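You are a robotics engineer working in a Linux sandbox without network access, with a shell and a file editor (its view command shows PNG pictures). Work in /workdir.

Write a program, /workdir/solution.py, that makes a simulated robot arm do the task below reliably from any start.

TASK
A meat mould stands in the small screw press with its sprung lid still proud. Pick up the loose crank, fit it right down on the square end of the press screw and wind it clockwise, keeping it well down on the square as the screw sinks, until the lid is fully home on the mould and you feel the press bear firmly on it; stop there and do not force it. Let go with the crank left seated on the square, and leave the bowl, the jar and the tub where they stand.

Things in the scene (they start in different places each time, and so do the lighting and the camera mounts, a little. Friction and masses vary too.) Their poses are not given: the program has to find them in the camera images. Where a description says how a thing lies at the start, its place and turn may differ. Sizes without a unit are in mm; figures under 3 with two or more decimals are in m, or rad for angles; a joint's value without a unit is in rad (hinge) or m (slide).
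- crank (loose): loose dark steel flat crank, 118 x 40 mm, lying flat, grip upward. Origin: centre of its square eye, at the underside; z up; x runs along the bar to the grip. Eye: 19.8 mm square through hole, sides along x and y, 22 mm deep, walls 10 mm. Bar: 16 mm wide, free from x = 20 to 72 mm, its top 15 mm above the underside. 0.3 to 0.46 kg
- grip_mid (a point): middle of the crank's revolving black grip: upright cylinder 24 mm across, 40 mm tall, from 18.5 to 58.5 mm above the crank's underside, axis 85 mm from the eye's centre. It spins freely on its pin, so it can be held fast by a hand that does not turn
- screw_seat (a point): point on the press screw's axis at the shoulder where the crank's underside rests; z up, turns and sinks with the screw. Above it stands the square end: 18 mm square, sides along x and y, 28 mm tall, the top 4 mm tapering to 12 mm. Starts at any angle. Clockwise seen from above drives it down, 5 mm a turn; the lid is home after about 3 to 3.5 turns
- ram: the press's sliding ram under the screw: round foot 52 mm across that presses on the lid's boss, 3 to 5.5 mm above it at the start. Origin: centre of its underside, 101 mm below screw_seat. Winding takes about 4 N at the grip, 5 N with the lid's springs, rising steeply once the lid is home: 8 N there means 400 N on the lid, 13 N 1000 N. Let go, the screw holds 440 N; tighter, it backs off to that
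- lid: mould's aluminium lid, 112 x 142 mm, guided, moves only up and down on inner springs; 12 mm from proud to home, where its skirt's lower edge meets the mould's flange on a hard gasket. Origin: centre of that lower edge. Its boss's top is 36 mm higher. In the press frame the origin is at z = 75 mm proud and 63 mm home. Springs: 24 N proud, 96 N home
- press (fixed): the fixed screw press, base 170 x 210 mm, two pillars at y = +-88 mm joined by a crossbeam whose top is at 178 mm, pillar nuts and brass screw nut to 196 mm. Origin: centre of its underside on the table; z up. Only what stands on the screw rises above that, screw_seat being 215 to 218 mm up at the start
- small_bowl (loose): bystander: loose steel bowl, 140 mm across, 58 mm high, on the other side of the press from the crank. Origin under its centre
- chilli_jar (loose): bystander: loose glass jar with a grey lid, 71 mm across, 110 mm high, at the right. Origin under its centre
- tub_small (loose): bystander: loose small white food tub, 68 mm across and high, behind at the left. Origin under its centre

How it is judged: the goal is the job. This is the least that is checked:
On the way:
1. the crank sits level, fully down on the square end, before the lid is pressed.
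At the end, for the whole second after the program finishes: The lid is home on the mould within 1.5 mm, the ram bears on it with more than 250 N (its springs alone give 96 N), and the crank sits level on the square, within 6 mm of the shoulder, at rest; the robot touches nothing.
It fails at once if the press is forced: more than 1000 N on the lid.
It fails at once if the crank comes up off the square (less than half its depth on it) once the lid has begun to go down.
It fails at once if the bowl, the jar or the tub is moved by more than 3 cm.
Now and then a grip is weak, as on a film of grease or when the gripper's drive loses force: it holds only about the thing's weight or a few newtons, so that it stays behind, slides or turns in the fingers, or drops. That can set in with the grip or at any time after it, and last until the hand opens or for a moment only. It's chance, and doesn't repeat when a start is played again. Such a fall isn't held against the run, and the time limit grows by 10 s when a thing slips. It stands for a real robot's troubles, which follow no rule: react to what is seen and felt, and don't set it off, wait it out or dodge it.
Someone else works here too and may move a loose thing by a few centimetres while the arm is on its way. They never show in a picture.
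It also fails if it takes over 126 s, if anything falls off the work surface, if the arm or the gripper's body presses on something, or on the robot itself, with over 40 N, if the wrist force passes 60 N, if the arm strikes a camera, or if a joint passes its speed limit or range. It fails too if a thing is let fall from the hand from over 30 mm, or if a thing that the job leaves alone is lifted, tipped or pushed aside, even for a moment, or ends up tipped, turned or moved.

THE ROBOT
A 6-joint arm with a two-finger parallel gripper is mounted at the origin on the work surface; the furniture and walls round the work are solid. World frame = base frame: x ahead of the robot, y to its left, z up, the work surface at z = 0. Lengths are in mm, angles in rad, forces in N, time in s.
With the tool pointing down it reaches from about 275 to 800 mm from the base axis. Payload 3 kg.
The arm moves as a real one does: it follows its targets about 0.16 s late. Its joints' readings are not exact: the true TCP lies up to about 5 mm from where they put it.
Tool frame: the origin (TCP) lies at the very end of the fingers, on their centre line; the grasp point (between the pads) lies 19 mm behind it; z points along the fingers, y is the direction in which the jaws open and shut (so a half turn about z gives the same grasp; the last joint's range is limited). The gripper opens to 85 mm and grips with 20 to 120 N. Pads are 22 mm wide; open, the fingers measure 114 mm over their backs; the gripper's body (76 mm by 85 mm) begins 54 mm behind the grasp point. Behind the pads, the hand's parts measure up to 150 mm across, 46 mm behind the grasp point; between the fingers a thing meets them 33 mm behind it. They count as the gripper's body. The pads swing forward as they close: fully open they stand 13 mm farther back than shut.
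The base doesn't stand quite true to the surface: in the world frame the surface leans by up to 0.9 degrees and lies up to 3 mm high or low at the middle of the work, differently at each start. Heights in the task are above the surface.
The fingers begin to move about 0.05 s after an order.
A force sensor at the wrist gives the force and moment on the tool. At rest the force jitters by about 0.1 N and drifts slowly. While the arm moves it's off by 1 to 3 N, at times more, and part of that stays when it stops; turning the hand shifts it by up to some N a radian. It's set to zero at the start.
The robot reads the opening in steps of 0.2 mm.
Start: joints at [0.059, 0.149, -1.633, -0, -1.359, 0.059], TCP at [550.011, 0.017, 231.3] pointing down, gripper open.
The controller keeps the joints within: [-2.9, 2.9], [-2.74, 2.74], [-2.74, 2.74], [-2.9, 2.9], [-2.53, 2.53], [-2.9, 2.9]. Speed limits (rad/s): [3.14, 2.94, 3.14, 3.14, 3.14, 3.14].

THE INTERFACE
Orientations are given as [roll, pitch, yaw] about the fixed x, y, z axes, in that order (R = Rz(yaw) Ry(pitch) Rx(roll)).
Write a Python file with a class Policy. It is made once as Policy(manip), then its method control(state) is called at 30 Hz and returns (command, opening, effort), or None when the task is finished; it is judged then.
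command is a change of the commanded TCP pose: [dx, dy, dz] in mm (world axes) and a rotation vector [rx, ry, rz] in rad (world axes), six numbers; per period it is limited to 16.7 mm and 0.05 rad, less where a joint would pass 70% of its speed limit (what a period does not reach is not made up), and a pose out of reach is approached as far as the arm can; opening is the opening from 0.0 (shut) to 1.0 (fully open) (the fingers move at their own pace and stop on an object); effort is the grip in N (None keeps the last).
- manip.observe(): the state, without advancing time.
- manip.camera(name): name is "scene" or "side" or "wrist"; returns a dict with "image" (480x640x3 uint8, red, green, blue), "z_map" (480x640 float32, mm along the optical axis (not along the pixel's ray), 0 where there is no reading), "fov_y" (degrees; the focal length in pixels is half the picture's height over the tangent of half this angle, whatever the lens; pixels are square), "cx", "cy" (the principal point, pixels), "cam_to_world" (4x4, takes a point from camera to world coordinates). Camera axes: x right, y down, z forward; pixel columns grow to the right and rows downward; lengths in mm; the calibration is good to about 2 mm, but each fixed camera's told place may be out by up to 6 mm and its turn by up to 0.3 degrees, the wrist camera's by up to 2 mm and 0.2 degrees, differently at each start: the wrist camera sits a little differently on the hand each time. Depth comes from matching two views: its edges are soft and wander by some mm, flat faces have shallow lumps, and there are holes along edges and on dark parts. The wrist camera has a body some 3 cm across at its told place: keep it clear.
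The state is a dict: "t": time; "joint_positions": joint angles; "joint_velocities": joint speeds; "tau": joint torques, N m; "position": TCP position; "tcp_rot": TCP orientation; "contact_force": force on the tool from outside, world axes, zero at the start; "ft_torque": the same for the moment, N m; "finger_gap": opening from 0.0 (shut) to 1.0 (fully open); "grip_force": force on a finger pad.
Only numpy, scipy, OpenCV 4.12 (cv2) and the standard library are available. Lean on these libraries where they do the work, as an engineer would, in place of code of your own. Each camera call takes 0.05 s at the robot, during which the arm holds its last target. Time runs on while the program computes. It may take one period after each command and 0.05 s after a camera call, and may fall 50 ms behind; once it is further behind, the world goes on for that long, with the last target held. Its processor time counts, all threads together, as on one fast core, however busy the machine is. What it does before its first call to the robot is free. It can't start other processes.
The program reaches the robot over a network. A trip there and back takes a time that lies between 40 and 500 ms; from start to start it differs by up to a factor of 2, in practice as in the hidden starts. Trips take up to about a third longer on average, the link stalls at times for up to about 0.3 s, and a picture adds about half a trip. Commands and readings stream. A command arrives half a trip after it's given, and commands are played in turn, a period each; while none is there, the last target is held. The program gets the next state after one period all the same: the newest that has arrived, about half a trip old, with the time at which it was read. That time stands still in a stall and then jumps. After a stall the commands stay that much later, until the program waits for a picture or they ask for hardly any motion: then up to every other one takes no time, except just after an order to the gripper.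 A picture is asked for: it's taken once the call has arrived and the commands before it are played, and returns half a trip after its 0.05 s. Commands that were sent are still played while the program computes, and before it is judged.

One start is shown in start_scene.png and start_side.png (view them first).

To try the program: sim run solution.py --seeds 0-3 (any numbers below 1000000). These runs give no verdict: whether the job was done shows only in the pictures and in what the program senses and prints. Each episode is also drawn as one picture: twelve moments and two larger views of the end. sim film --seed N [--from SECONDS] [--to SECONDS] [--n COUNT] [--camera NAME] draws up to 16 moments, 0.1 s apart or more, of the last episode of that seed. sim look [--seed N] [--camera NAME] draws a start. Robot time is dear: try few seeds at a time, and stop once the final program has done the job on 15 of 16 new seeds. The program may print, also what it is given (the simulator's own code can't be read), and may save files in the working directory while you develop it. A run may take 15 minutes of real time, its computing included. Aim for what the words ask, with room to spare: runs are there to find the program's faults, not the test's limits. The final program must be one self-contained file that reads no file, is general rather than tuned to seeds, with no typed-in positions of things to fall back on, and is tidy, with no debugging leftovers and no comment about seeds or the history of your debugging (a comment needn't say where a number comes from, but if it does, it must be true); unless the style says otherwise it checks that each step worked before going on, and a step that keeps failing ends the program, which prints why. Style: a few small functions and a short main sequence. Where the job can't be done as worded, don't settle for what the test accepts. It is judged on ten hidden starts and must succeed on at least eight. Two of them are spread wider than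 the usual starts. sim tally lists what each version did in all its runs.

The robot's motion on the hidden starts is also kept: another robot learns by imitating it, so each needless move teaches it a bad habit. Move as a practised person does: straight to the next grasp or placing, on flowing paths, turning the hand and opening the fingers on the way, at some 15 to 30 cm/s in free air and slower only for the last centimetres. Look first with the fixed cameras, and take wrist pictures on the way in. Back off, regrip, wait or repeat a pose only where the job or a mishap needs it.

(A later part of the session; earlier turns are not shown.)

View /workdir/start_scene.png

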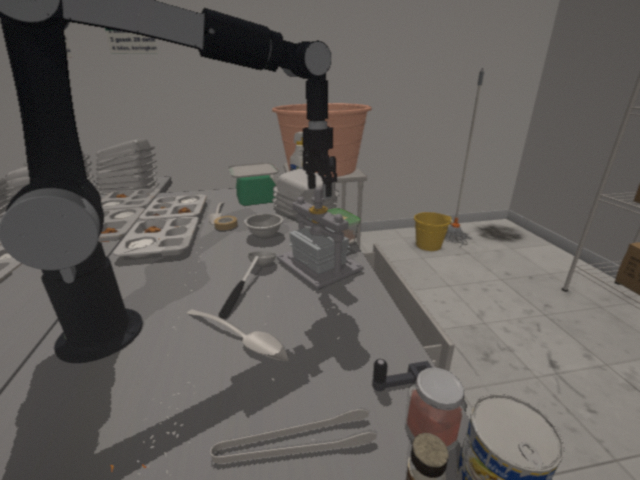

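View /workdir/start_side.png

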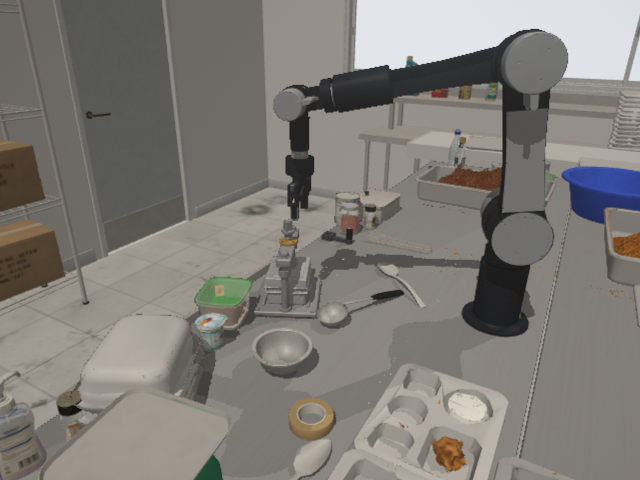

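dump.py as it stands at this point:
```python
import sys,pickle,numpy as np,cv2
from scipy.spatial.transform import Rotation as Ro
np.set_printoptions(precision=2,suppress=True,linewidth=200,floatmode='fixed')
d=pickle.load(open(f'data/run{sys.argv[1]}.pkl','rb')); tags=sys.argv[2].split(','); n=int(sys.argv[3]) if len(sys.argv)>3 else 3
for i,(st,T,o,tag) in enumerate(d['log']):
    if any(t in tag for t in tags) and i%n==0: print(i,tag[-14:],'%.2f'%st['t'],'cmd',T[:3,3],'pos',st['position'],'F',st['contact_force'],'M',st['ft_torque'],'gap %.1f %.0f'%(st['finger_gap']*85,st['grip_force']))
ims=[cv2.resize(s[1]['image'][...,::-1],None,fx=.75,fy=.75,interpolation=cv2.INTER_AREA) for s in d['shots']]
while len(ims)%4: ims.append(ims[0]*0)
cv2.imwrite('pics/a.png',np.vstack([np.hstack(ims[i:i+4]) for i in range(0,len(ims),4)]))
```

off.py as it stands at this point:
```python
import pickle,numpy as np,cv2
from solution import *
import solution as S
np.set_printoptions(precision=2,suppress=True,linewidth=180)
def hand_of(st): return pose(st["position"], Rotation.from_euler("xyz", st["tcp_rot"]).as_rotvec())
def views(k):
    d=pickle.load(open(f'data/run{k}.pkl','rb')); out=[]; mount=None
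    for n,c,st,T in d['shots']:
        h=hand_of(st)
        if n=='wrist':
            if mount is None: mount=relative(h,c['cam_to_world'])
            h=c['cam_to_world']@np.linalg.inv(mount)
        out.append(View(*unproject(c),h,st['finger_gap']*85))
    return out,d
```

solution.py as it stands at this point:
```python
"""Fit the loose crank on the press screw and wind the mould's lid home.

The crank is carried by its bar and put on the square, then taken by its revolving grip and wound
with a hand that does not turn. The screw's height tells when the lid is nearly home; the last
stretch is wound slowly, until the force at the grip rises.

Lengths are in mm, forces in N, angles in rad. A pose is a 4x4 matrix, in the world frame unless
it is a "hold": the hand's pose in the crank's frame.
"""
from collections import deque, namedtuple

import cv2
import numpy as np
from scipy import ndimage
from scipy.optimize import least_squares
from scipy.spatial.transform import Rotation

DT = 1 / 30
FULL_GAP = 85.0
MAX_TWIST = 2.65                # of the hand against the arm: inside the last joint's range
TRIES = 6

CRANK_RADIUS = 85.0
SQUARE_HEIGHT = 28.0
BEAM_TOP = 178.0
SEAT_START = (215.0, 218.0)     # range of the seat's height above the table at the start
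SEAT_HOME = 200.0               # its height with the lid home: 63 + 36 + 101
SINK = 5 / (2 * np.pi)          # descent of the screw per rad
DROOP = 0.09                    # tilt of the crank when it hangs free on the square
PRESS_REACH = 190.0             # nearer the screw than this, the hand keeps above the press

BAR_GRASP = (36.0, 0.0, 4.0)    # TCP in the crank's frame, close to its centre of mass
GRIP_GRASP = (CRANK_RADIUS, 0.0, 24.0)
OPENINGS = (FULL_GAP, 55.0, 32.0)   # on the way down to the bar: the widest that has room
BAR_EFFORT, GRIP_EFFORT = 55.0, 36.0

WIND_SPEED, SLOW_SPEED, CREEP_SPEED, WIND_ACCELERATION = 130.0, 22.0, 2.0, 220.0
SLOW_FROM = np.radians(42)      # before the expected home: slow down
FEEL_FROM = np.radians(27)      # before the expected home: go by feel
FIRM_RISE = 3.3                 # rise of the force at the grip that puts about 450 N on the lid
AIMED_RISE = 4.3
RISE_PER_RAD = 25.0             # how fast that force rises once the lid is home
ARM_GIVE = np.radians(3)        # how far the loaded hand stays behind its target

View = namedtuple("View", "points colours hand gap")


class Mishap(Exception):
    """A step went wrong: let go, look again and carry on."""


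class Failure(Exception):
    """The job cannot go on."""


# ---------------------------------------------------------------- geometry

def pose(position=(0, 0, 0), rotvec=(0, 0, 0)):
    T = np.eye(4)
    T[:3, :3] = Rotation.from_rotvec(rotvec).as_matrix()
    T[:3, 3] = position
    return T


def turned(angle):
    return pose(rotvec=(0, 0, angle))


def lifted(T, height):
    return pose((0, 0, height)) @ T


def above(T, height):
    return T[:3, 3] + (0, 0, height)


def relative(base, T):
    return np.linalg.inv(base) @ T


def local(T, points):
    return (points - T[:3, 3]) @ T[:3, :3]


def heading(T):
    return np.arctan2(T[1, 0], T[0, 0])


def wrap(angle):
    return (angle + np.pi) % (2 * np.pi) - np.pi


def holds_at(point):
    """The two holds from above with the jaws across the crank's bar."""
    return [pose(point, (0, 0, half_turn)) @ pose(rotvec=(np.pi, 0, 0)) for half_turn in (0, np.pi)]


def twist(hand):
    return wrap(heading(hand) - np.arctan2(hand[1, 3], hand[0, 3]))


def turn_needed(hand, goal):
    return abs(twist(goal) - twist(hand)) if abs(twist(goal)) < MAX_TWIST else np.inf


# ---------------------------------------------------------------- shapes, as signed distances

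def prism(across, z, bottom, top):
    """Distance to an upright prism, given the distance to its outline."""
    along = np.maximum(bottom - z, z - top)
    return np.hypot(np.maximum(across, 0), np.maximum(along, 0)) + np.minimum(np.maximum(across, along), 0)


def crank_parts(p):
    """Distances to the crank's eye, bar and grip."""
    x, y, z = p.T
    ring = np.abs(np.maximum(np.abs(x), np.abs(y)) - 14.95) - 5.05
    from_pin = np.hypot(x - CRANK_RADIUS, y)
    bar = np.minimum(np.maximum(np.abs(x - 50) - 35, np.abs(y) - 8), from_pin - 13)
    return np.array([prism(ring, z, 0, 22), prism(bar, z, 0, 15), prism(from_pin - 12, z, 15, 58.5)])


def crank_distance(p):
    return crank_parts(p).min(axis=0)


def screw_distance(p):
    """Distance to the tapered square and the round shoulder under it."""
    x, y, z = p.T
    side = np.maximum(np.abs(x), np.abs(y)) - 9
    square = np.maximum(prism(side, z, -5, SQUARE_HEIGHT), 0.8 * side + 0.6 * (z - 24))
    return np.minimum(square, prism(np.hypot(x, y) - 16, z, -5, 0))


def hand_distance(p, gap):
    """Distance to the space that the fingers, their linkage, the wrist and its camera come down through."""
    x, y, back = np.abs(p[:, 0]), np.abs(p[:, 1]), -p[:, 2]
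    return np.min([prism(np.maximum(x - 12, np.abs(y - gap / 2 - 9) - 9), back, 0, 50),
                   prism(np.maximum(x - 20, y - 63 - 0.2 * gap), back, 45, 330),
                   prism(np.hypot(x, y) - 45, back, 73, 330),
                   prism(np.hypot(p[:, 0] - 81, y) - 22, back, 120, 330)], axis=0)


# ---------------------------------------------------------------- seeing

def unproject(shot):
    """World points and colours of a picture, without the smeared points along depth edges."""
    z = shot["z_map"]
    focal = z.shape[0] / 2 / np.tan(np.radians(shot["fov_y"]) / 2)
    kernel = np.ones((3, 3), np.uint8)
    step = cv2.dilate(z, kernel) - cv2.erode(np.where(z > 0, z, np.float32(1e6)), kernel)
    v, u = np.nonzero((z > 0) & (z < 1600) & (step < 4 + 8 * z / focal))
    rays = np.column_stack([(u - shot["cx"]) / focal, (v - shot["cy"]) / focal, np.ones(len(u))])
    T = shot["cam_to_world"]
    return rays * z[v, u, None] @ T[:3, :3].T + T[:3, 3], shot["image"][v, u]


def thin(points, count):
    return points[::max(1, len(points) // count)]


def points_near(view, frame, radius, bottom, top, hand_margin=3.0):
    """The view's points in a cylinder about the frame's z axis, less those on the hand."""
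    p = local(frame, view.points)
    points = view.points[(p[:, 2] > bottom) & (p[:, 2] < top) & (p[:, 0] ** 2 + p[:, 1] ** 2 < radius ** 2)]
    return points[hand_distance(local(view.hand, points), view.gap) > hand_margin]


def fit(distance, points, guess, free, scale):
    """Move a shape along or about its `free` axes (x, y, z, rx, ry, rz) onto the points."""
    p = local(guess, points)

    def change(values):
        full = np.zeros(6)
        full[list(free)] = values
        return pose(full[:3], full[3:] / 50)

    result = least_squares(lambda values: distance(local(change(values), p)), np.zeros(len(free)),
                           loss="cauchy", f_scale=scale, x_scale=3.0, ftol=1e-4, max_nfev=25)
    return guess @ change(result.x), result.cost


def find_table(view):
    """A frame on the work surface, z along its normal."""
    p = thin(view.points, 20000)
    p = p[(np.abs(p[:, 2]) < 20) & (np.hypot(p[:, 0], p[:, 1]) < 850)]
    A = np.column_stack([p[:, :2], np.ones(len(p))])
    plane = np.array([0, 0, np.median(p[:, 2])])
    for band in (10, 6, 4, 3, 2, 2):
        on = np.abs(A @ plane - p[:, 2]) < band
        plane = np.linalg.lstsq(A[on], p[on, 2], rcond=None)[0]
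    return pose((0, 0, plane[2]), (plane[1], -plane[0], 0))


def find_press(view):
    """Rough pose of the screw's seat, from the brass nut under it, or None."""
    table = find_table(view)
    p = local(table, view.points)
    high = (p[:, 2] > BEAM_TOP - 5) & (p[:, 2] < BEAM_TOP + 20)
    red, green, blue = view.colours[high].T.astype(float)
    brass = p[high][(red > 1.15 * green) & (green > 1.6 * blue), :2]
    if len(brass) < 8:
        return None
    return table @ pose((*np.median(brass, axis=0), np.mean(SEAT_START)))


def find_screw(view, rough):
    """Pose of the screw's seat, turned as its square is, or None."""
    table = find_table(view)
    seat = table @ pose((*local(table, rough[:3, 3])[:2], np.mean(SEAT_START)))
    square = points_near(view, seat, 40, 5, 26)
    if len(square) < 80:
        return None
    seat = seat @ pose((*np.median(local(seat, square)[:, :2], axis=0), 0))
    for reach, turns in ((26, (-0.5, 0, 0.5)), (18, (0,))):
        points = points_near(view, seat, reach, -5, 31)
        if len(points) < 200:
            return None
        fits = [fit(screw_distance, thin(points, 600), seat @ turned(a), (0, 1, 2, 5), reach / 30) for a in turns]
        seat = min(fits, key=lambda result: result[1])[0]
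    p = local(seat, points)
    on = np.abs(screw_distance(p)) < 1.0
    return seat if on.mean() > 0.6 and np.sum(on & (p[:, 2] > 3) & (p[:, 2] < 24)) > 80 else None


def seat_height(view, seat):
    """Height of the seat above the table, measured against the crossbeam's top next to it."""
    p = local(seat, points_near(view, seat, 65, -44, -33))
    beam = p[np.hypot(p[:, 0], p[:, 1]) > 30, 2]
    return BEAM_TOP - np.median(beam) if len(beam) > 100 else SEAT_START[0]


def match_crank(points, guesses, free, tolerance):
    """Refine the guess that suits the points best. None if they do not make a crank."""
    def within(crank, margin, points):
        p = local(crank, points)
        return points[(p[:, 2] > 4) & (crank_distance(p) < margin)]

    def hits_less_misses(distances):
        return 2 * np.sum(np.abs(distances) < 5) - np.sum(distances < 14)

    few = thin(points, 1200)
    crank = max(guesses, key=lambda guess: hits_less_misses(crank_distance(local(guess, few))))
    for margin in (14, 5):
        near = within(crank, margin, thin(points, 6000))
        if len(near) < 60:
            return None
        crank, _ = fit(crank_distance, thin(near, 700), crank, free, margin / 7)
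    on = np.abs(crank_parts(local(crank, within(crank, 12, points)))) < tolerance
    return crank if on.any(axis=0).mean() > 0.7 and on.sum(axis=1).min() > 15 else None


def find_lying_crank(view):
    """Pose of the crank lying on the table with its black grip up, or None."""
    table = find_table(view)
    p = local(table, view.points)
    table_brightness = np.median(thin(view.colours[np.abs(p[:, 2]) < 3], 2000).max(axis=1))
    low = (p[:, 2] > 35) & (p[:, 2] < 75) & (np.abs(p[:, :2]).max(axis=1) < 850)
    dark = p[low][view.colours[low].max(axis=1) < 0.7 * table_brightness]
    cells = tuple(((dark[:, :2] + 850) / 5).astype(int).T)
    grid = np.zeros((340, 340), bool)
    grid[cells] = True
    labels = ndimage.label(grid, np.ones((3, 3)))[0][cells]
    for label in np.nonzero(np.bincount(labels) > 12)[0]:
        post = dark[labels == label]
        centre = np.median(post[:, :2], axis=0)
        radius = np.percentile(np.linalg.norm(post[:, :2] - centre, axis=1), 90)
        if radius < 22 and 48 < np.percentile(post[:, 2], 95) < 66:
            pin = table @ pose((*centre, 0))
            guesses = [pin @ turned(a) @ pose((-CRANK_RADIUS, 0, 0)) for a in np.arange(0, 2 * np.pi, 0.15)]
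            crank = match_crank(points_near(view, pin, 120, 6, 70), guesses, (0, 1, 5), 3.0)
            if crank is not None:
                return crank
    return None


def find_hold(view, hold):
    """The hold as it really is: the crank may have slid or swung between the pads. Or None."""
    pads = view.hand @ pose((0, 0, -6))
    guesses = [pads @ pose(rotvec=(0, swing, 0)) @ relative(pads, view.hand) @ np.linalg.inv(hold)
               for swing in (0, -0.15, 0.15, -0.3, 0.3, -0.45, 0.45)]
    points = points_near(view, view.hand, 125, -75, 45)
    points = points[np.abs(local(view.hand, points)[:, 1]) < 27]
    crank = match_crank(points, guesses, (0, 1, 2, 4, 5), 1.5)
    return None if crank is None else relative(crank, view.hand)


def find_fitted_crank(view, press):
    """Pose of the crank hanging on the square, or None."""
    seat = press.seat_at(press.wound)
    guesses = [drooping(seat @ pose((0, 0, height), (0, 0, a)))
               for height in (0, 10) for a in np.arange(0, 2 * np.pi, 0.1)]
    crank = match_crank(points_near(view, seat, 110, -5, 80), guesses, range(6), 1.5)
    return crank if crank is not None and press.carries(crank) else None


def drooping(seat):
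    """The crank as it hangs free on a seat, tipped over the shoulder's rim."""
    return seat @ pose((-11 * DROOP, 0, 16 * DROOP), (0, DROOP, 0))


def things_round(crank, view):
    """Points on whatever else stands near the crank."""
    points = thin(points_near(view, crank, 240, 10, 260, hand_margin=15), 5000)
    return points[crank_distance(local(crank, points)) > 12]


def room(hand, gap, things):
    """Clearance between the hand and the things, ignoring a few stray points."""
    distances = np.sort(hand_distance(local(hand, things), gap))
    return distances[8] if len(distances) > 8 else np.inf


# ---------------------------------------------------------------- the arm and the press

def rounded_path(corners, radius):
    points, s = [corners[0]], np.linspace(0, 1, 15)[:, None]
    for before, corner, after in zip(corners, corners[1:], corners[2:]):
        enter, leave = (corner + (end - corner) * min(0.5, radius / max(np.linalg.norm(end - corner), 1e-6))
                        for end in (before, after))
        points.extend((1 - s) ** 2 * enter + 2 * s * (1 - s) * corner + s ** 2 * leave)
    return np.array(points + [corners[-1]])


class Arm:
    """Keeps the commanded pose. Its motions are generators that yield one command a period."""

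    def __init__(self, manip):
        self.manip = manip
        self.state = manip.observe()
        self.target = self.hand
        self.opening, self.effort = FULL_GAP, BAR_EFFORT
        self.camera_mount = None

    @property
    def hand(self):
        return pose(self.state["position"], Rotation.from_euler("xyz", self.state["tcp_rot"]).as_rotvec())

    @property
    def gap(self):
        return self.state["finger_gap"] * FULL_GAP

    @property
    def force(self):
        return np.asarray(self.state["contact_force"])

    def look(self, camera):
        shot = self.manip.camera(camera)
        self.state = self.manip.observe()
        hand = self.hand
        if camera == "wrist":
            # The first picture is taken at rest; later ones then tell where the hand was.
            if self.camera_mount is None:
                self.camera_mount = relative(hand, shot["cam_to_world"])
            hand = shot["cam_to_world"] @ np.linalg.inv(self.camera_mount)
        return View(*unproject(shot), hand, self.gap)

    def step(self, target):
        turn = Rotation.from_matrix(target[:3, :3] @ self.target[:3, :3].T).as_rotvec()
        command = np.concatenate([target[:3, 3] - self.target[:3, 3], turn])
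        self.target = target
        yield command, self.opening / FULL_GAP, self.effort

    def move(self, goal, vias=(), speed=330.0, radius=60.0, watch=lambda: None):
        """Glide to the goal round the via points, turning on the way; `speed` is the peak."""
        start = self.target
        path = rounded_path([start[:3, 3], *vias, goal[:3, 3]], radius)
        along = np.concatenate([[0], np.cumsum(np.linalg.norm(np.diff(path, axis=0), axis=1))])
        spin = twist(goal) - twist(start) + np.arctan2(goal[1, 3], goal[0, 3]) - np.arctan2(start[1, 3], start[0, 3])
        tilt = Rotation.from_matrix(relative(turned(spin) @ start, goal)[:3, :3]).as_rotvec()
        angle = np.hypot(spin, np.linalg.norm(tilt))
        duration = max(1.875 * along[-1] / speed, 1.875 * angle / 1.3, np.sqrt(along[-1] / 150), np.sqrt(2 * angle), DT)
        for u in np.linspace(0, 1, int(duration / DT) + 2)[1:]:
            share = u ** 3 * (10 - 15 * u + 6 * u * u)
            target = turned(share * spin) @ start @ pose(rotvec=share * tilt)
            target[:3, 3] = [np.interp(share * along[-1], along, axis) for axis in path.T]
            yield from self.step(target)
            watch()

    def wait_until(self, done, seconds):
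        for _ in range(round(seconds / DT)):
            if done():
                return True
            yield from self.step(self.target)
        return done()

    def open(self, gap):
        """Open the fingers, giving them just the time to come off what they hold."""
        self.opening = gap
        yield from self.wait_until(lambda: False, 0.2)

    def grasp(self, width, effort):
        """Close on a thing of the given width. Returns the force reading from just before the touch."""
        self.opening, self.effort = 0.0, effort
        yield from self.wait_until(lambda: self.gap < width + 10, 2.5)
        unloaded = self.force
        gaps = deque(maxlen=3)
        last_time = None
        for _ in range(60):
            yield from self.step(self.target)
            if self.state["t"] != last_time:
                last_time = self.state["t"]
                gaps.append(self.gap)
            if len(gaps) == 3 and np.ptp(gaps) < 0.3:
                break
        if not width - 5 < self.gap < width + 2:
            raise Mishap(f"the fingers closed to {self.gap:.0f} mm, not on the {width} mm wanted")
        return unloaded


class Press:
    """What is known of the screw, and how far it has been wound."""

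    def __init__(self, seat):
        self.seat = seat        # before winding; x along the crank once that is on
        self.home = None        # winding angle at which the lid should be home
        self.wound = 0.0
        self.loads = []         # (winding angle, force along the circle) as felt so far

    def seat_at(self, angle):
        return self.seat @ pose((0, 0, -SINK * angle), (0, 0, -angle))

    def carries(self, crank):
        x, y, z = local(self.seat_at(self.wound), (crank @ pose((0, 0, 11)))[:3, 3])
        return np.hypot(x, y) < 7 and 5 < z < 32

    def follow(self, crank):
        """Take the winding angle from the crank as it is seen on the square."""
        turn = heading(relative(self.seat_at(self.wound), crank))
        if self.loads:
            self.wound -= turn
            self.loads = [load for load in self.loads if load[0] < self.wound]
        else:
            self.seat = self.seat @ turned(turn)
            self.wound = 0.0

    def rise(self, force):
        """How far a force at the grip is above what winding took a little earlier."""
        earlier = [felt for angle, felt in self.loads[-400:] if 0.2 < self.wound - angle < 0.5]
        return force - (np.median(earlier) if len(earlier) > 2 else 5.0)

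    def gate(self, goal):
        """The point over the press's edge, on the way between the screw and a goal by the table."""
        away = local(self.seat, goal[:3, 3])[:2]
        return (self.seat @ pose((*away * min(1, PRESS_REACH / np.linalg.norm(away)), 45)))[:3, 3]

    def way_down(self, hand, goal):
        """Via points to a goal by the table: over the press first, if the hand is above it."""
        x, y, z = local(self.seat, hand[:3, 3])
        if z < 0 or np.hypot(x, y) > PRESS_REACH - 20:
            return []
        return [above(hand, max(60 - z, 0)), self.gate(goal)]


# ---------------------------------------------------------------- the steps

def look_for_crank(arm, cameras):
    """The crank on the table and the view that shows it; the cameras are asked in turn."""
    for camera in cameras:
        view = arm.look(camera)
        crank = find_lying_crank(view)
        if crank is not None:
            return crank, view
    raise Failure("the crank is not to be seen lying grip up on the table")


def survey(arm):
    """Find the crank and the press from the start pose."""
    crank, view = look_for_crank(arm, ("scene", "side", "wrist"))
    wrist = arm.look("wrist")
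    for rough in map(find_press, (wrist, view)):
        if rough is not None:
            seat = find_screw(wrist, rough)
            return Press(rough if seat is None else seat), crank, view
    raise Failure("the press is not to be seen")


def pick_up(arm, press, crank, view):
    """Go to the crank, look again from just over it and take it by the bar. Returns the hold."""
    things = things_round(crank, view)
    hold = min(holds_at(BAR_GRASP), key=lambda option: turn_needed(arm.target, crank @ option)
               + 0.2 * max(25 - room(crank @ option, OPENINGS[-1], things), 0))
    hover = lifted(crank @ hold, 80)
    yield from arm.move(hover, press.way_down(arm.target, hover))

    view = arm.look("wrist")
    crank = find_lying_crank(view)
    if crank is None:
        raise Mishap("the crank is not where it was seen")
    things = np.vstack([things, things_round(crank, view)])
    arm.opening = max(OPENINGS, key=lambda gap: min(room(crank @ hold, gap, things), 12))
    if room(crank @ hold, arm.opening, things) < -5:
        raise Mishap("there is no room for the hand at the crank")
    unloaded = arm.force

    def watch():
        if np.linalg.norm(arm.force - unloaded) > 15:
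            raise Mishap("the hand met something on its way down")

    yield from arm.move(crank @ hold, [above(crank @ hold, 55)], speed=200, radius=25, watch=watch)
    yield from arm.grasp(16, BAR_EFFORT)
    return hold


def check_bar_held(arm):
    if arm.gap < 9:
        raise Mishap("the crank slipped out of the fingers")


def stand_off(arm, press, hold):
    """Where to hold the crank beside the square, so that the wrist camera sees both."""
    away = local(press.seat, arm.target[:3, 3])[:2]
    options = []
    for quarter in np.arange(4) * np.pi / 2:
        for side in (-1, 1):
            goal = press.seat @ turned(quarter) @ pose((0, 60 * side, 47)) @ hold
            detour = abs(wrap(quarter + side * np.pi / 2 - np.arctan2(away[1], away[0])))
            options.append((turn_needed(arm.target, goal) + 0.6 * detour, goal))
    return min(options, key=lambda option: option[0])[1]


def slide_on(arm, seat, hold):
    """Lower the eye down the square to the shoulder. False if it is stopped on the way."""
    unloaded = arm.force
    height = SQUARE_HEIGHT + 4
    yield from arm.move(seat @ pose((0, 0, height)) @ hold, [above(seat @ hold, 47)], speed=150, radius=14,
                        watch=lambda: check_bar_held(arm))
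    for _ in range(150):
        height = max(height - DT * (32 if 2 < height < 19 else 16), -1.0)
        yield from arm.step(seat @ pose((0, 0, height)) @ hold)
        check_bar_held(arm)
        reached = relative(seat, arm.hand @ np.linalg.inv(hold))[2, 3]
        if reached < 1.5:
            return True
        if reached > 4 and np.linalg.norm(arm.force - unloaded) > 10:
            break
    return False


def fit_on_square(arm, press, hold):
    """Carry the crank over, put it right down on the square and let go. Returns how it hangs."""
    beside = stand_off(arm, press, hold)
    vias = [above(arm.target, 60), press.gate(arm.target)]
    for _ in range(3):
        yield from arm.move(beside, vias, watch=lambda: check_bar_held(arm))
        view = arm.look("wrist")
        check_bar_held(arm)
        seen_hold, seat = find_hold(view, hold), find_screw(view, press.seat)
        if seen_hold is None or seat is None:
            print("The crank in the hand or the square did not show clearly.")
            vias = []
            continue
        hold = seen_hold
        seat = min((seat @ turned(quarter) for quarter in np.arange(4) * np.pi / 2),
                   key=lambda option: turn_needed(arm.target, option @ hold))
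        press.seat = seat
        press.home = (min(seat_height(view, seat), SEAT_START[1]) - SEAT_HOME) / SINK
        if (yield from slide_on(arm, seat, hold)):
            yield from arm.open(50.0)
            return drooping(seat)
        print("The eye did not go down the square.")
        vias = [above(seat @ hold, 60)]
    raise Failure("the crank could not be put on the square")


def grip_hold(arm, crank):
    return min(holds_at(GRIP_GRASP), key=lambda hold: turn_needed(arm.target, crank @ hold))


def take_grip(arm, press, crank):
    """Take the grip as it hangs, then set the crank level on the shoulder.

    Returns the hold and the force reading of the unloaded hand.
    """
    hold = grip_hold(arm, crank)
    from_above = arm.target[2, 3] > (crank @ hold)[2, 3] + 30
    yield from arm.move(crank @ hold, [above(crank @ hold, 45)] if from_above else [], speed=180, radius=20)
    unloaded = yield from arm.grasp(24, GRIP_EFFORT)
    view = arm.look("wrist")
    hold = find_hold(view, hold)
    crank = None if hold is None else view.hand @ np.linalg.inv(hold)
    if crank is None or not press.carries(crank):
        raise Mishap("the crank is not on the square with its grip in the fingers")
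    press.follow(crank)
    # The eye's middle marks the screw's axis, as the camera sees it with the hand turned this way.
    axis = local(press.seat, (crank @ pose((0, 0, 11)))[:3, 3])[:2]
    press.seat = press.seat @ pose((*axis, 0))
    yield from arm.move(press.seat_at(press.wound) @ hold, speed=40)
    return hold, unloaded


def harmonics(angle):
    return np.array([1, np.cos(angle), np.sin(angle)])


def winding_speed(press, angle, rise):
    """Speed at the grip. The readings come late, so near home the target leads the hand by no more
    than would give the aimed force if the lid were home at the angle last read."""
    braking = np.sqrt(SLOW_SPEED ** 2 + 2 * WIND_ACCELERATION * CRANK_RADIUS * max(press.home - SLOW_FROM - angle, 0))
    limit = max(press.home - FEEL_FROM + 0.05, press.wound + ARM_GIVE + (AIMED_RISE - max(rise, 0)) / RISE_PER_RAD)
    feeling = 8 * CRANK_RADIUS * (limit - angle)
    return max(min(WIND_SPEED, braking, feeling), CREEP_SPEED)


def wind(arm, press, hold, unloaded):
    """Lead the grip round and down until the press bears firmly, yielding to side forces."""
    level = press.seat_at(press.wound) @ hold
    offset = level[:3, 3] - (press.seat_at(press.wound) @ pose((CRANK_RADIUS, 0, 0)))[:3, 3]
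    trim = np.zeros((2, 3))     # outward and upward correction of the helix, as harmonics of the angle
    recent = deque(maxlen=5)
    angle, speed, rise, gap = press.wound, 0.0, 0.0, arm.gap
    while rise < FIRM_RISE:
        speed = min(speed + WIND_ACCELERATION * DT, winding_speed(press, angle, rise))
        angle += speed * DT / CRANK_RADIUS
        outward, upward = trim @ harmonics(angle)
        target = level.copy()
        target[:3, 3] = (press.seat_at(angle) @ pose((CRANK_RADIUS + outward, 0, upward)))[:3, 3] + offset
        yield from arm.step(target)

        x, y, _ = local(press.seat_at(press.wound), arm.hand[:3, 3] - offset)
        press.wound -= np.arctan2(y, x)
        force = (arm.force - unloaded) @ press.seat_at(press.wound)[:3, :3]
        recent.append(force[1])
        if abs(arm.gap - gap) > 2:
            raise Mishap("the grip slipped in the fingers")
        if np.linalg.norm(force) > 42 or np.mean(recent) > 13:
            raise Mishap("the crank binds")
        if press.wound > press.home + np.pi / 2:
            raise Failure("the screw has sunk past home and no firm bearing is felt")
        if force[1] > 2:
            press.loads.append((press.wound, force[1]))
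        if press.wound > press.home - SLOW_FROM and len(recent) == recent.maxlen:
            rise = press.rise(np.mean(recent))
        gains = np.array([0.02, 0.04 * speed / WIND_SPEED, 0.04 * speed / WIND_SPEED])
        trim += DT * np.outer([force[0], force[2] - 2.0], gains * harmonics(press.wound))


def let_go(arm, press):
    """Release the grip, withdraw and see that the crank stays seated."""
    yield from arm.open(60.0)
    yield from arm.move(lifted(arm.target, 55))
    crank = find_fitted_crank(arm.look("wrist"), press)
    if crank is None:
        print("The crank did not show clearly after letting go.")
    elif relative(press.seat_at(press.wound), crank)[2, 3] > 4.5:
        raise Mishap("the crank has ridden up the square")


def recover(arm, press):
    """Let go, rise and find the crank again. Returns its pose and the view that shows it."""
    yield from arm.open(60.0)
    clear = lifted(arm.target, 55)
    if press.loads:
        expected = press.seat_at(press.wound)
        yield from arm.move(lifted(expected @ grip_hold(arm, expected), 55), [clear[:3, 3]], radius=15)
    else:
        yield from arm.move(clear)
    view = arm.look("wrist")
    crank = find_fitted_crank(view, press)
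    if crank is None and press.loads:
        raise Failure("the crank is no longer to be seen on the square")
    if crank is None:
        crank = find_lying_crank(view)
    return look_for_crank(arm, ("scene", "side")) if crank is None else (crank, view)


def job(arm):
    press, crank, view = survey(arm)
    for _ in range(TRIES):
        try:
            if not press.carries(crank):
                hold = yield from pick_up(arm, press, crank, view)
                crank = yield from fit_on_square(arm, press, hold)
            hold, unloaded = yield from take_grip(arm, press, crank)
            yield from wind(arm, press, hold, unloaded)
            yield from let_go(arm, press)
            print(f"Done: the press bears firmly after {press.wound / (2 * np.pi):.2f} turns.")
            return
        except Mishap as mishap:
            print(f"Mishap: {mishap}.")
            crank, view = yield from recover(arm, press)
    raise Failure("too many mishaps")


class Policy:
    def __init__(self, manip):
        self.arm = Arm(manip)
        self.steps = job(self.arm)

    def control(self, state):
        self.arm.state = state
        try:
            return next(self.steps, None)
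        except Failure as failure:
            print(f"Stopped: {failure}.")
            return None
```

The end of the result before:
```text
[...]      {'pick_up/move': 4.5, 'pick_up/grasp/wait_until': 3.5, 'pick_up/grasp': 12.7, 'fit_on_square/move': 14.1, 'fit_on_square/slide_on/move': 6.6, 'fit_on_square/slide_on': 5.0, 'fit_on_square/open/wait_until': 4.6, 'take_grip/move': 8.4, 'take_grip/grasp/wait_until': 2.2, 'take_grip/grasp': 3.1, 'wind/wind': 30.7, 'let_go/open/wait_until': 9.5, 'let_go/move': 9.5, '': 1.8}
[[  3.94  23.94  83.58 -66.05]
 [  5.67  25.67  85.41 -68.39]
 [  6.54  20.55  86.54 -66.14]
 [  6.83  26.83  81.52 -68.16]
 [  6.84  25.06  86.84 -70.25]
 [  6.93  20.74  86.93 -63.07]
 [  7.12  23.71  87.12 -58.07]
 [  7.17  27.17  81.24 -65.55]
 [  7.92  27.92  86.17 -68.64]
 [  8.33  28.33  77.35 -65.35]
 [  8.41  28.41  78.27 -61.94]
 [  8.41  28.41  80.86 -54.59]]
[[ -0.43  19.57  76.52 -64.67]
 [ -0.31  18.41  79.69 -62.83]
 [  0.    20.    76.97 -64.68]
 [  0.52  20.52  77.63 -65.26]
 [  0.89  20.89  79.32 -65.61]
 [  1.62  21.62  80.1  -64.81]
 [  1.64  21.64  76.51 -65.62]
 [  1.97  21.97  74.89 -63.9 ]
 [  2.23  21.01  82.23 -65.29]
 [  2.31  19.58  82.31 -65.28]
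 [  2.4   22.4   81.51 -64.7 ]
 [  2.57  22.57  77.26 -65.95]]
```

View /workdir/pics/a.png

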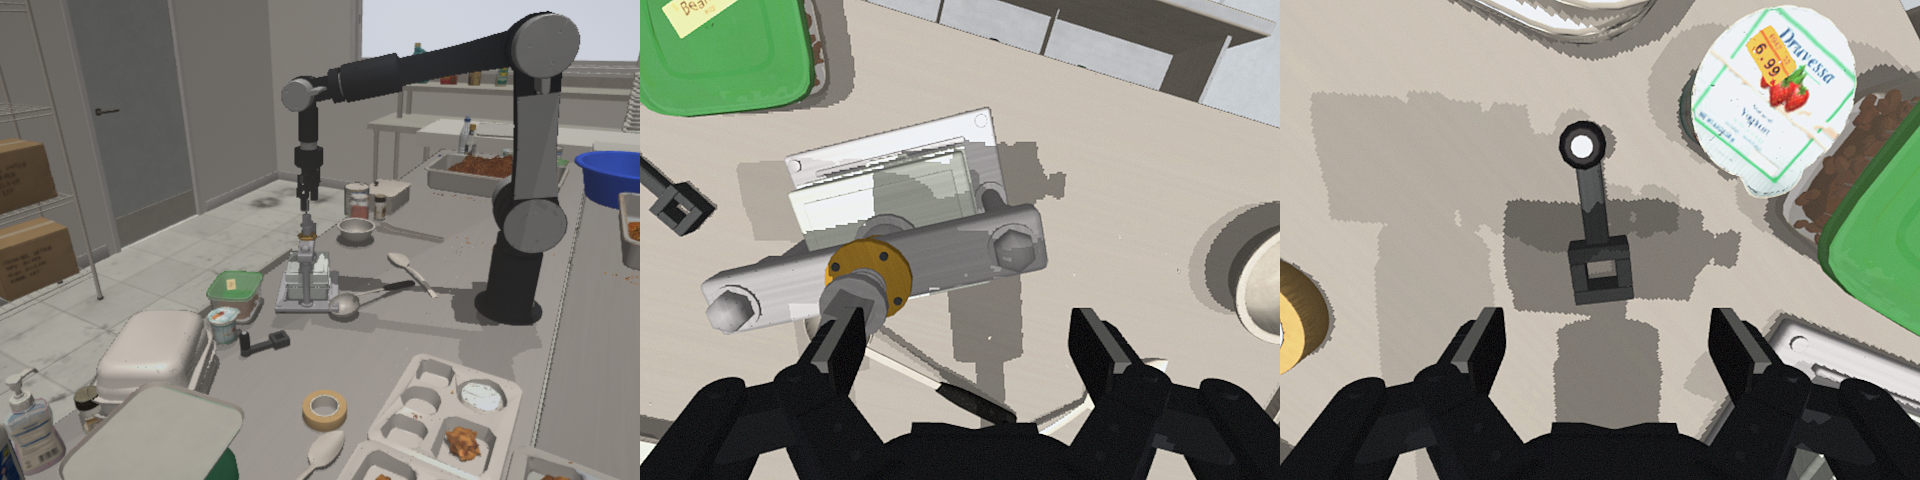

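```bash
cd /workdir; python3 dump.py 8 pick_up,fit_on,take 6 | cut -c1-170; python3 - <<'E'
import pickle,numpy as np
for k in range(3,11):
    L=pickle.load(open(f'/workdir/data/run{k}.pkl','rb'))['log']; print(k,L[-1][0]['contact_force'].round(1),np.degrees(L[-1][0]['tcp_rot']).round())
E
```

```text
0 pick_up/move 0.00 cmd [550.07   0.03 231.26] pos [550.07   0.03 231.24] F [0.00 0.00 0.00] M [ 0.01 -0.00 -0.01] gap 85.0 11
6 pick_up/move 1.16 cmd [550.07   0.03 236.04] pos [550.06   0.02 231.25] F [ 0.07 -0.01  0.08] M [ 0.01 -0.01 -0.00] gap 85.0 11
12 pick_up/move 1.36 cmd [550.10  -0.22 257.06] pos [550.07   0.05 231.25] F [-0.08 -0.02 -0.13] M [ 0.00 -0.01  0.01] gap 85.0 11
18 pick_up/move 1.56 cmd [553.48 -34.69 272.45] pos [550.08   0.04 231.35] F [-2.00 -0.35 -8.46] M [-0.40  0.44  0.11] gap 85.0 6
24 pick_up/move 1.76 cmd [559.04 -91.44 267.31] pos [548.60  -0.05 240.26] F [  2.45  -2.06 -20.61] M [-0.91 -0.15 -0.06] gap 85.0 0
30 pick_up/move 1.96 cmd [ 563.97 -145.09  234.96] pos [551.29  -9.60 265.71] F [  3.57   2.99 -22.75] M [-0.83 -0.14 -0.06] gap 85.0 0
36 pick_up/move 2.16 cmd [ 564.80 -160.94  175.05] pos [556.46 -55.03 275.79] F [  2.25  -0.44 -22.36] M [-0.89 -0.13 -0.07] gap 85.0 0
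42 pick_up/move 2.36 cmd [ 564.97 -168.84  125.70] pos [ 560.06 -113.69  263.24] F [  2.41   0.67 -20.77] M [-0.96 -0.14 -0.06] gap 85.0 0
48 pick_up/move 2.56 cmd [ 565.08 -173.75   95.00] pos [ 567.96 -152.12  219.58] F [ -0.10  -1.58 -18.98] M [-0.96 -0.15 -0.07] gap 85.0 0
54 pick_up/move 2.76 cmd [ 565.12 -175.63   83.27] pos [ 568.10 -163.65  162.48] F [  3.81  -1.87 -21.89] M [-0.94 -0.13 -0.08] gap 85.0 0
60 pick_up/move 3.57 cmd [ 565.14 -175.83   81.86] pos [ 565.57 -175.85   83.55] F [  1.21  -0.41 -20.93] M [-0.95 -0.14 -0.07] gap 85.0 0
66 pick_up/move 3.77 cmd [ 565.81 -177.51   64.03] pos [ 565.21 -175.86   82.78] F [  1.30  -0.77 -20.96] M [-0.95 -0.14 -0.09] gap 85.0 0
72 pick_up/move 3.97 cmd [ 566.11 -178.24   27.12] pos [ 565.09 -175.83   82.47] F [  1.22  -0.96 -21.06] M [-0.94 -0.13 -0.08] gap 85.0 0
78 pick_up/move 4.17 cmd [ 566.11 -178.24    4.57] pos [ 565.83 -176.52   76.90] F [  0.36  -2.02 -19.99] M [-0.95 -0.14 -0.07] gap 85.0 0
84 asp/wait_until 4.37 cmd [ 566.11 -178.24    3.13] pos [ 566.34 -178.09   47.97] F [  2.70  -0.66 -20.82] M [-0.94 -0.15 -0.07] gap 85.0 0
90 asp/wait_until 4.57 cmd [ 566.11 -178.24    3.13] pos [ 565.16 -178.04   13.63] F [  1.07  -0.48 -20.94] M [-0.94 -0.14 -0.09] gap 85.0 0
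96 asp/wait_until 4.77 cmd [ 566.11 -178.24    3.13] pos [ 565.42 -178.17    3.02] F [  1.09  -0.37 -21.17] M [-0.94 -0.14 -0.08] gap 74.0 0
102 asp/wait_until 4.97 cmd [ 566.11 -178.24    3.13] pos [ 565.87 -178.28    3.03] F [  1.29  -0.97 -20.81] M [-0.94 -0.15 -0.09] gap 44.9 0
108 pick_up/grasp 5.17 cmd [ 566.11 -178.24    3.13] pos [ 566.10 -178.32    3.23] F [  0.23  -3.06 -11.45] M [-1.26  0.23 -0.09] gap 14.1 55
114 on_square/move 5.37 cmd [ 566.11 -178.24    4.71] pos [ 566.09 -178.32    3.18] F [ 1.73  0.74 -6.36] M [-0.58 -0.26 -0.08] gap 14.1 58
120 on_square/move 5.57 cmd [ 566.11 -178.24   17.53] pos [ 566.10 -178.32    3.19] F [ 1.79  0.78 -6.38] M [-0.59 -0.25 -0.08] gap 14.1 58
126 on_square/move 5.77 cmd [ 566.10 -177.76   48.17] pos [ 566.11 -178.32    3.20] F [ 1.74  0.54 -6.15] M [-0.59 -0.26 -0.11] gap 14.1 58
132 on_square/move 5.97 cmd [ 566.00 -172.78   96.14] pos [ 565.21 -178.10    4.41] F [  1.19  -1.46 -25.69] M [-0.97 -0.18 -0.08] gap 14.1 56
138 on_square/move 6.17 cmd [ 565.83 -163.61  156.18] pos [ 561.26 -176.94   23.82] F [  1.46  -0.17 -25.28] M [-0.94 -0.13 -0.08] gap 14.1 56
144 on_square/move 6.37 cmd [ 565.95 -151.82  220.25] pos [ 560.81 -176.60   61.81] F [  2.21  -0.23 -25.37] M [-0.94 -0.17 -0.09] gap 14.1 56
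150 on_square/move 6.57 cmd [ 572.34 -110.36  260.73] pos [ 561.07 -170.98  115.18] F [  0.82   0.15 -24.55] M [-0.96 -0.17 -0.08] gap 14.1 56
156 on_square/move 6.77 cmd [580.91 -63.30 265.86] pos [ 561.82 -161.65  177.91] F [  2.37  -2.44 -24.39] M [-0.96 -0.15 -0.07] gap 14.1 56
162 on_square/move 6.97 cmd [586.44 -33.20 267.51] pos [ 565.30 -139.83  236.24] F [ -0.30  -1.55 -20.96] M [-1.04 -0.13 -0.07] gap 14.1 56
168 on_square/move 7.17 cmd [588.75 -20.61 268.21] pos [573.77 -93.24 259.02] F [  1.50  -0.45 -24.78] M [-0.89 -0.17 -0.07] gap 14.1 56
174 /slide_on/move 7.37 cmd [589.04 -19.03 268.29] pos [580.73 -52.93 264.66] F [  2.33   1.65 -25.43] M [-0.89 -0.15 -0.06] gap 14.1 56
180 /slide_on/move 8.18 cmd [589.28 -11.52 268.50] pos [588.93 -19.19 268.36] F [  1.39   0.40 -24.87] M [-0.91 -0.15 -0.07] gap 14.1 56
186 /slide_on/move 8.38 cmd [590.06  12.51 269.15] pos [588.96 -19.10 268.35] F [  1.35   0.27 -25.07] M [-0.91 -0.15 -0.07] gap 14.1 56
192 /slide_on/move 8.57 cmd [590.95  39.50 267.82] pos [589.05 -16.92 268.40] F [  1.63   0.17 -24.39] M [-0.97 -0.14 -0.06] gap 14.1 56
198 /slide_on/move 8.78 cmd [591.17  42.46 255.72] pos [589.61  -1.21 268.91] F [  1.21  -1.12 -23.78] M [-0.95 -0.15 -0.07] gap 14.1 56
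204 quare/slide_on 8.97 cmd [591.17  42.46 253.36] pos [590.55  25.18 269.56] F [  2.14   1.26 -24.13] M [-0.89 -0.15 -0.07] gap 14.1 56
210 quare/slide_on 9.18 cmd [591.15  42.49 250.16] pos [592.10  42.11 265.11] F [  2.74   1.01 -24.98] M [-0.85 -0.19 -0.06] gap 14.1 56
216 quare/slide_on 9.38 cmd [591.14  42.52 246.96] pos [591.49  42.55 256.45] F [  0.84   0.62 -24.64] M [-0.91 -0.14 -0.06] gap 14.1 56
222 quare/slide_on 9.57 cmd [591.12  42.55 243.76] pos [591.38  42.54 252.79] F [  1.51   1.04 -24.77] M [-0.90 -0.15 -0.07] gap 14.1 56
228 quare/slide_on 9.78 cmd [591.11  42.59 239.50] pos [591.17  42.49 249.08] F [  1.34   0.42 -24.93] M [-0.91 -0.15 -0.07] gap 14.1 56
234 quare/slide_on 9.97 cmd [591.08  42.65 233.10] pos [591.13  42.49 245.74] F [  1.62   0.32 -24.82] M [-0.92 -0.15 -0.07] gap 14.1 56
240 quare/slide_on 10.18 cmd [591.05  42.71 226.70] pos [591.11  42.50 242.42] F [  1.37   0.41 -24.78] M [-0.91 -0.15 -0.06] gap 14.1 56
246 quare/slide_on 10.38 cmd [591.03  42.75 222.43] pos [591.10  42.46 236.76] F [  0.67   0.08 -24.57] M [-0.91 -0.16 -0.06] gap 14.1 56
252 quare/slide_on 10.57 cmd [591.03  42.76 221.96] pos [590.96  42.91 230.25] F [  1.26   0.38 -23.89] M [-0.91 -0.15 -0.07] gap 14.1 56
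258 pen/wait_until 10.78 cmd [591.03  42.76 221.96] pos [590.88  42.98 224.42] F [  1.07   0.28 -24.67] M [-0.92 -0.16 -0.06] gap 14.1 56
264 take_grip/move 10.97 cmd [591.11  42.75 221.98] pos [590.99  42.97 222.54] F [  0.47   0.37 -19.75] M [-0.94  0.14 -0.06] gap 14.1 56
270 take_grip/move 11.18 cmd [606.04  42.10 226.01] pos [591.07  42.97 222.50] F [  1.37   0.73 -21.54] M [-0.91 -0.16 -0.06] gap 16.5 0
276 take_grip/move 11.38 cmd [634.54  40.86 233.70] pos [591.24  43.01 222.14] F [  1.36   0.57 -20.81] M [-0.91 -0.14 -0.07] gap 45.8 0
282 asp/wait_until 11.57 cmd [641.33  40.56 235.53] pos [593.83  43.33 219.87] F [  0.43   0.13 -22.04] M [-0.93 -0.10 -0.08] gap 50.1 0
288 asp/wait_until 11.78 cmd [641.33  40.56 235.53] pos [618.19  44.22 227.92] F [  0.00  -0.65 -22.94] M [-0.90 -0.19 -0.06] gap 50.1 0
294 asp/wait_until 11.93 cmd [641.33  40.56 235.53] pos [635.79  43.40 230.59] F [  3.13   0.18 -20.57] M [-0.91 -0.25 -0.06] gap 50.1 0
300 ake_grip/grasp 12.18 cmd [641.33  40.56 235.53] pos [640.12  41.82 232.98] F [ -0.43   0.25 -23.60] M [-0.97 -0.05 -0.06] gap 22.9 36
306 take_grip/move 12.92 cmd [640.79  40.66 236.58] pos [640.52  40.75 235.37] F [ -5.00   0.46 -25.68] M [-0.93  0.68 -0.06] gap 22.9 36
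312 take_grip/move 13.12 cmd [640.02  40.80 238.06] pos [640.51  40.76 235.36] F [ -5.14   0.47 -25.84] M [-0.94  0.67 -0.07] gap 22.9 36
3 [ 0.1  0.3 -0.9] [-180.   -0.   40.]
4 [ 0.2  0.1 -1.3] [-180.    1.   -5.]
5 [-0.2  0.4  0.7] [-180.    2.   19.]
6 [ 0.8 -2.   0.1] [ 180.    1. -102.]
7 [ 0.2 -2.4 -0. ] [179.   1. -92.]
8 [  2.2  -0.4 -22.1] [-180.    2.   -1.]
9 [-1.9  1.6  0.3] [-179.   -0.  134.]
10 [-1.1  1.  -1. ] [179.   2. -22.]
```

```bash
cd /workdir; cat > t8.py <<'E'
from off import *
import sys,glob
rows=[]
for k in range(3,len(glob.glob('data/run*'))):
    V,d=views(k); W=[v for v,s in zip(V,d['shots']) if s[0]=='wrist']
    if len(W)!=5 or d['seat'] is None: continue
    L=[l for l in d['log'] if 'wind' in l[3]]; P=np.array([local(d['seat'],l[0]['position']) for l in L]); A=-np.unwrap(np.arctan2(P[:,1],P[:,0]))
    true=200+SINK*(A[-1]-np.radians(7.7)); out=[]
    for v in (W[0],W[2]):
        seat=find_screw(v,find_press(W[0])); T=find_table(v)
        p=local(seat,points_near(v,seat,70,-44,-33)); p=p[np.hypot(p[:,0],p[:,1])>30]
        db=-np.median(p[:,2]); H=local(T,seat[:3,3])[2]
        out+=[178+db,178+db*178/(H-db)]
    rows.append(np.degrees((true-np.array(out))/SINK)); print(k,round(true,2),rows[-1])
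r=np.array(rows); print(r.mean(0),r.std(0),r.min(0))
E
python3 t8.py
```

```text
3 216.01 [4.64 3.59 0.89 0.19]
4 215.25 [10.73 -1.41 12.03 -0.16]
5 215.71 [12.22 -0.28 11.2  -1.11]
6 216.21 [-2.77 -2.46 -0.07  2.75]
7 215.23 [-3.81 -2.13 -5.65 -3.93]
8 216.58 [18.84  0.95 25.68  7.66]
9 215.62 [-4.5  -4.   -1.53  0.06]
10 217.19 [  2.86 -11.85   1.37 -14.32]
[ 4.78 -2.2   5.49 -1.11] [7.98 4.25 9.52 5.9 ] [ -4.5  -11.85  -5.65 -14.32]
```

```bash
cd /workdir; python3 - <<'E'
s=open('solution.py').read()
def rep(a,b):
    global s
    assert s.count(a)==1,(s.count(a),a); s=s.replace(a,b)
rep('''    """Height of the seat above the table, measured against the crossbeam's top next to it."""
    p = local(seat, points_near(view, seat, 65, -44, -33))
    beam = p[np.hypot(p[:, 0], p[:, 1]) > 30, 2]
    return BEAM_TOP - np.median(beam) if len(beam) > 100 else SEAT_START[0]
''','''    """Height of the seat above the table. The crossbeam's known height sets the depth's scale."""
    p = local(seat, points_near(view, seat, 70, -44, -33))
    beam = p[np.hypot(p[:, 0], p[:, 1]) > 30, 2]
    if len(beam) < 100:
        return SEAT_START[0]
    height = local(find_table(view), seat[:3, 3])[2]
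    return height * BEAM_TOP / (height + np.median(beam))
''')
rep("vias = [above(arm.target, 60), press.gate","vias = [above(arm.target, 100), press.gate")
open('solution.py','w').write(s)
E
cat > inj.py <<'E'


_P = Policy
class Policy(_P):
    n = 0; done = ()
    def tamper(s, r, tag):
        cmd, o, e = r; z = s.arm.target[2, 3]
        if not hasattr(s, 'cnt'): s.cnt = {}; s.left = 0; s.done = set()
        s.cnt[tag] = s.cnt.get(tag, 0) + 1; c = s.cnt[tag]; p = _D.get('press')
        ev = {'lift': (tag == 'fit_on_square/move' and z > 8, 22, 6),
              'low': (tag == 'fit_on_square/move' and z > 22, 22, 6),
              'mid': (tag == 'fit_on_square/move' and z > 200, 17, 6),
              'hop': (tag == 'fit_on_square/slide_on/move' and c == 5, 17, 6),
              'insert': (tag == 'fit_on_square/slide_on' and c == 22, 20, 8),
              'loose': (tag == 'fit_on_square/move' and z > 40, 15.6, 3),
              'wind': ('wind' in tag and c == 120, 36, 25),
              'late': ('wind' in tag and p is not None and p.wound > p.home - 0.03, 36, 60),
              'shift': ('wind' in tag and p is not None and abs(p.wound - 2.5 * np.pi + 0.8) < 0.1, None, 4),
              'miss': (tag == 'fit_on_square/slide_on/move' and c == 3, None, 3)}
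        for name in FAULTS:
            if name not in s.done and ev[name][0] and not s.left:
                s.done.add(name); s.cur = name; s.gap, s.left = ev[name][1:]; print('INJECT', name, s.arm.state['t'])
        if s.left:
            s.left -= 1
            if s.gap is None:
                d = 2 * s.arm.target[:3, 0]; cmd = cmd.copy(); cmd[:3] += d
                if s.cur == 'miss': s.undo = getattr(s, 'undo', 0) + d
            else: o = s.gap / 85
        if tag == 'fit_on_square/move' and np.any(getattr(s, 'undo', 0)): cmd = cmd.copy(); cmd[:3] -= s.undo; s.undo = 0
        return cmd, o, e
E
mk(){ (cat solution.py dbg.py inj.py; echo "FAULTS = '$1'.split()") > inj_$2.py; }
mk "lift wind late" a; mk "miss shift" b; mk "low insert" c; mk "mid" d
sim run inj_a.py --seeds 10; sim run inj_b.py --seeds 11; sim run inj_c.py --seeds 12; sim run inj_d.py --seeds 13
```

```text
seed 10: ran (47.54 s, 0.77 s of it while the program computed)
  peaks (forces smoothed over 0.04 s; joint_speed as a share of its limit): {'wrist_N': 31.76, 'joint_speed': 0.4}
  printed:
      lying (array([ 404.35, -132.69,    6.95]), array([ -0.2 ,   0.66, -61.02]))
      screw (array([577.71, -37.13, 213.08]), array([ -0.84,   0.76, -61.85])) 215.84
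      lying (array([ 401.  , -134.82,   -0.32]), array([ -0.68,   0.88, -62.2 ]))
      room 85.0 14 -62
      room 55.0 23 -62
      room 32.0 25 -62
      room 85.0 14 -62
    INJECT lift 5.2583
    Mishap: the crank slipped out of the fingers.
      fitted False
      lying (array([ 397.3 , -136.13,   -0.2 ]), array([ -0.67,   0.88, -60.5 ]))
      lying (array([ 397.4 , -136.31,   -0.29]), array([ -0.69,   0.88, -62.09]))
      room 85.0 15 -62
      room 85.0 15 -62
      hold (array([36.07, -0.12,  5.22]), array([-180.  ,    0.16,   -0.34]))
      screw (array([578.79, -36.29, 213.09]), array([ 0.82,  0.7 , 30.12])) 215.84
      hold (array([83.99, -0.67, 22.29]), array([180.  ,   1.  ,  -0.17]))
    INJECT wind 21.2833
    Mishap: the grip slipped in the fingers.
      fitted (array([-3.34, -2.03,  1.11]), array([ -0.88,   5.04, -23.61]))
      hold (array([84.73, -0.53, 25.78]), array([180.  ,  -0.41,   0.36]))
    INJECT late 38.3583
    Mishap: the grip slipped in the fingers.
      fitted (array([-2.47,  2.83,  1.24]), array([0.47, 3.99, 8.19]))
      hold (array([85.08, -0.28, 25.25]), array([180.  ,   0.4 ,  -1.47]))
      firm at 5.6 deg past predicted; base 5.4
      fitted (array([-1.08, -0.01,  1.44]), array([0.59, 4.96, 5.21]))
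    Done: the press bears firmly after 3.18 turns.
    saved run 11
seed 10 drawn, picture: /workdir/pics/film_17_10.png
1 run
seed 11: ran (37.42 s, 0.57 s of it while the program computed)
  peaks (forces smoothed over 0.04 s; joint_speed as a share of its limit): {'wrist_N': 39.24, 'joint_speed': 0.31}
  printed:
      lying (array([573.6 , 299.84,  -7.61]), array([  0.15,   0.34, 143.09]))
      screw (array([524.3 ,  -1.96, 211.61]), array([-0.49,  0.41, 18.64])) 217.02
      lying (array([582.21, 304.45,  -7.53]), array([  0.62,   0.35, 136.96]))
      hold (array([35.84, -1.25,  5.28]), array([ 180.  ,   -0.22, -179.47]))
      screw (array([524.2 ,   0.73, 211.88]), array([-0.32,  0.43, 18.63])) 217.03
    INJECT miss 8.625
    The eye did not go down the square.
      hold (array([36.79, -0.87,  4.71]), array([ 179.96,    4.21, -179.55]))
      screw (array([524.23,   0.93, 211.88]), array([-0.32,  0.44, 19.02])) 217.04
      hold (array([83.47, -0.98, 22.47]), array([-180.  ,   -0.33,  178.79]))
    INJECT shift 22.0833
      firm at 6.1 deg past predicted; base 5.4
      fitted (array([-1.36, -1.85,  1.36]), array([-0.12,  4.89,  7.56]))
    Done: the press bears firmly after 3.43 turns.
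    saved run 12
seed 11 drawn, picture: /workdir/pics/film_18_11.png
1 run
seed 12: ran (38.28 s, 0.44 s of it while the program computed)
  peaks (forces smoothed over 0.04 s; joint_speed as a share of its limit): {'wrist_N': 30.58, 'joint_speed': 0.3}
  printed:
      lying (array([ 596.52, -231.18,    0.63]), array([ -0.35,   0.84, 120.87]))
      screw (array([534.09,  53.6 , 216.87]), array([-0.43,  0.2 , 26.77])) 217.11
      lying (array([ 602.94, -228.47,    1.64]), array([  0.09,   0.27, 128.  ]))
    INJECT low 4.9083
    Mishap: the crank slipped out of the fingers.
      fitted False
      lying (array([ 600.82, -228.73,    1.66]), array([  0.17,   0.24, 129.84]))
      lying (array([ 600.75, -228.71,    1.64]), array([  0.12,   0.26, 128.8 ]))
      hold (array([36.19, -0.36,  5.  ]), array([180.  ,   0.03, 179.85]))
      screw (array([532.99,  53.51, 216.71]), array([ -0.26,  -0.43, -60.87])) 217.0
    INJECT insert 13.7667
    Mishap: the crank slipped out of the fingers.
      fitted (array([-0.34,  0.11,  1.4 ]), array([-0.09,  5.05, -0.22]))
      hold (array([84.54, -0.47, 26.35]), array([180.  ,   0.35, 179.86]))
      firm at 9.4 deg past predicted; base 5.5
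      fitted (array([-0.7 ,  0.84,  1.87]), array([0.23, 5.05, 5.47]))
    Done: the press bears firmly after 3.43 turns.
    saved run 13
seed 12 drawn, picture: /workdir/pics/film_19_12.png
1 run
seed 13: ran (11.3 s, 0.35 s of it while the program computed)
  peaks (forces smoothed over 0.04 s; joint_speed as a share of its limit): {'wrist_N': 12.63, 'joint_speed': 0.17}; upsets: ['crank was moved 32 mm at 2.5 s']
  printed:
      lying (array([ 624.  , -201.52,    1.94]), array([ -0.08,  -0.44, 157.28]))
      screw (array([573.29,  38.17, 215.1 ]), array([-0.01,  0.92,  0.01])) 216.53
      lying (array([ 605.97, -231.07,   -2.8 ]), array([  0.27,  -0.97, 157.33]))
    INJECT mid 6.6
    Mishap: the crank slipped out of the fingers.
      fitted False
      lying None
      lying None
      lying None
    Stopped: the crank is not to be seen lying grip up on the table.
    saved run 14
seed 13 drawn, picture: /workdir/pics/film_20_13.png
1 run
```

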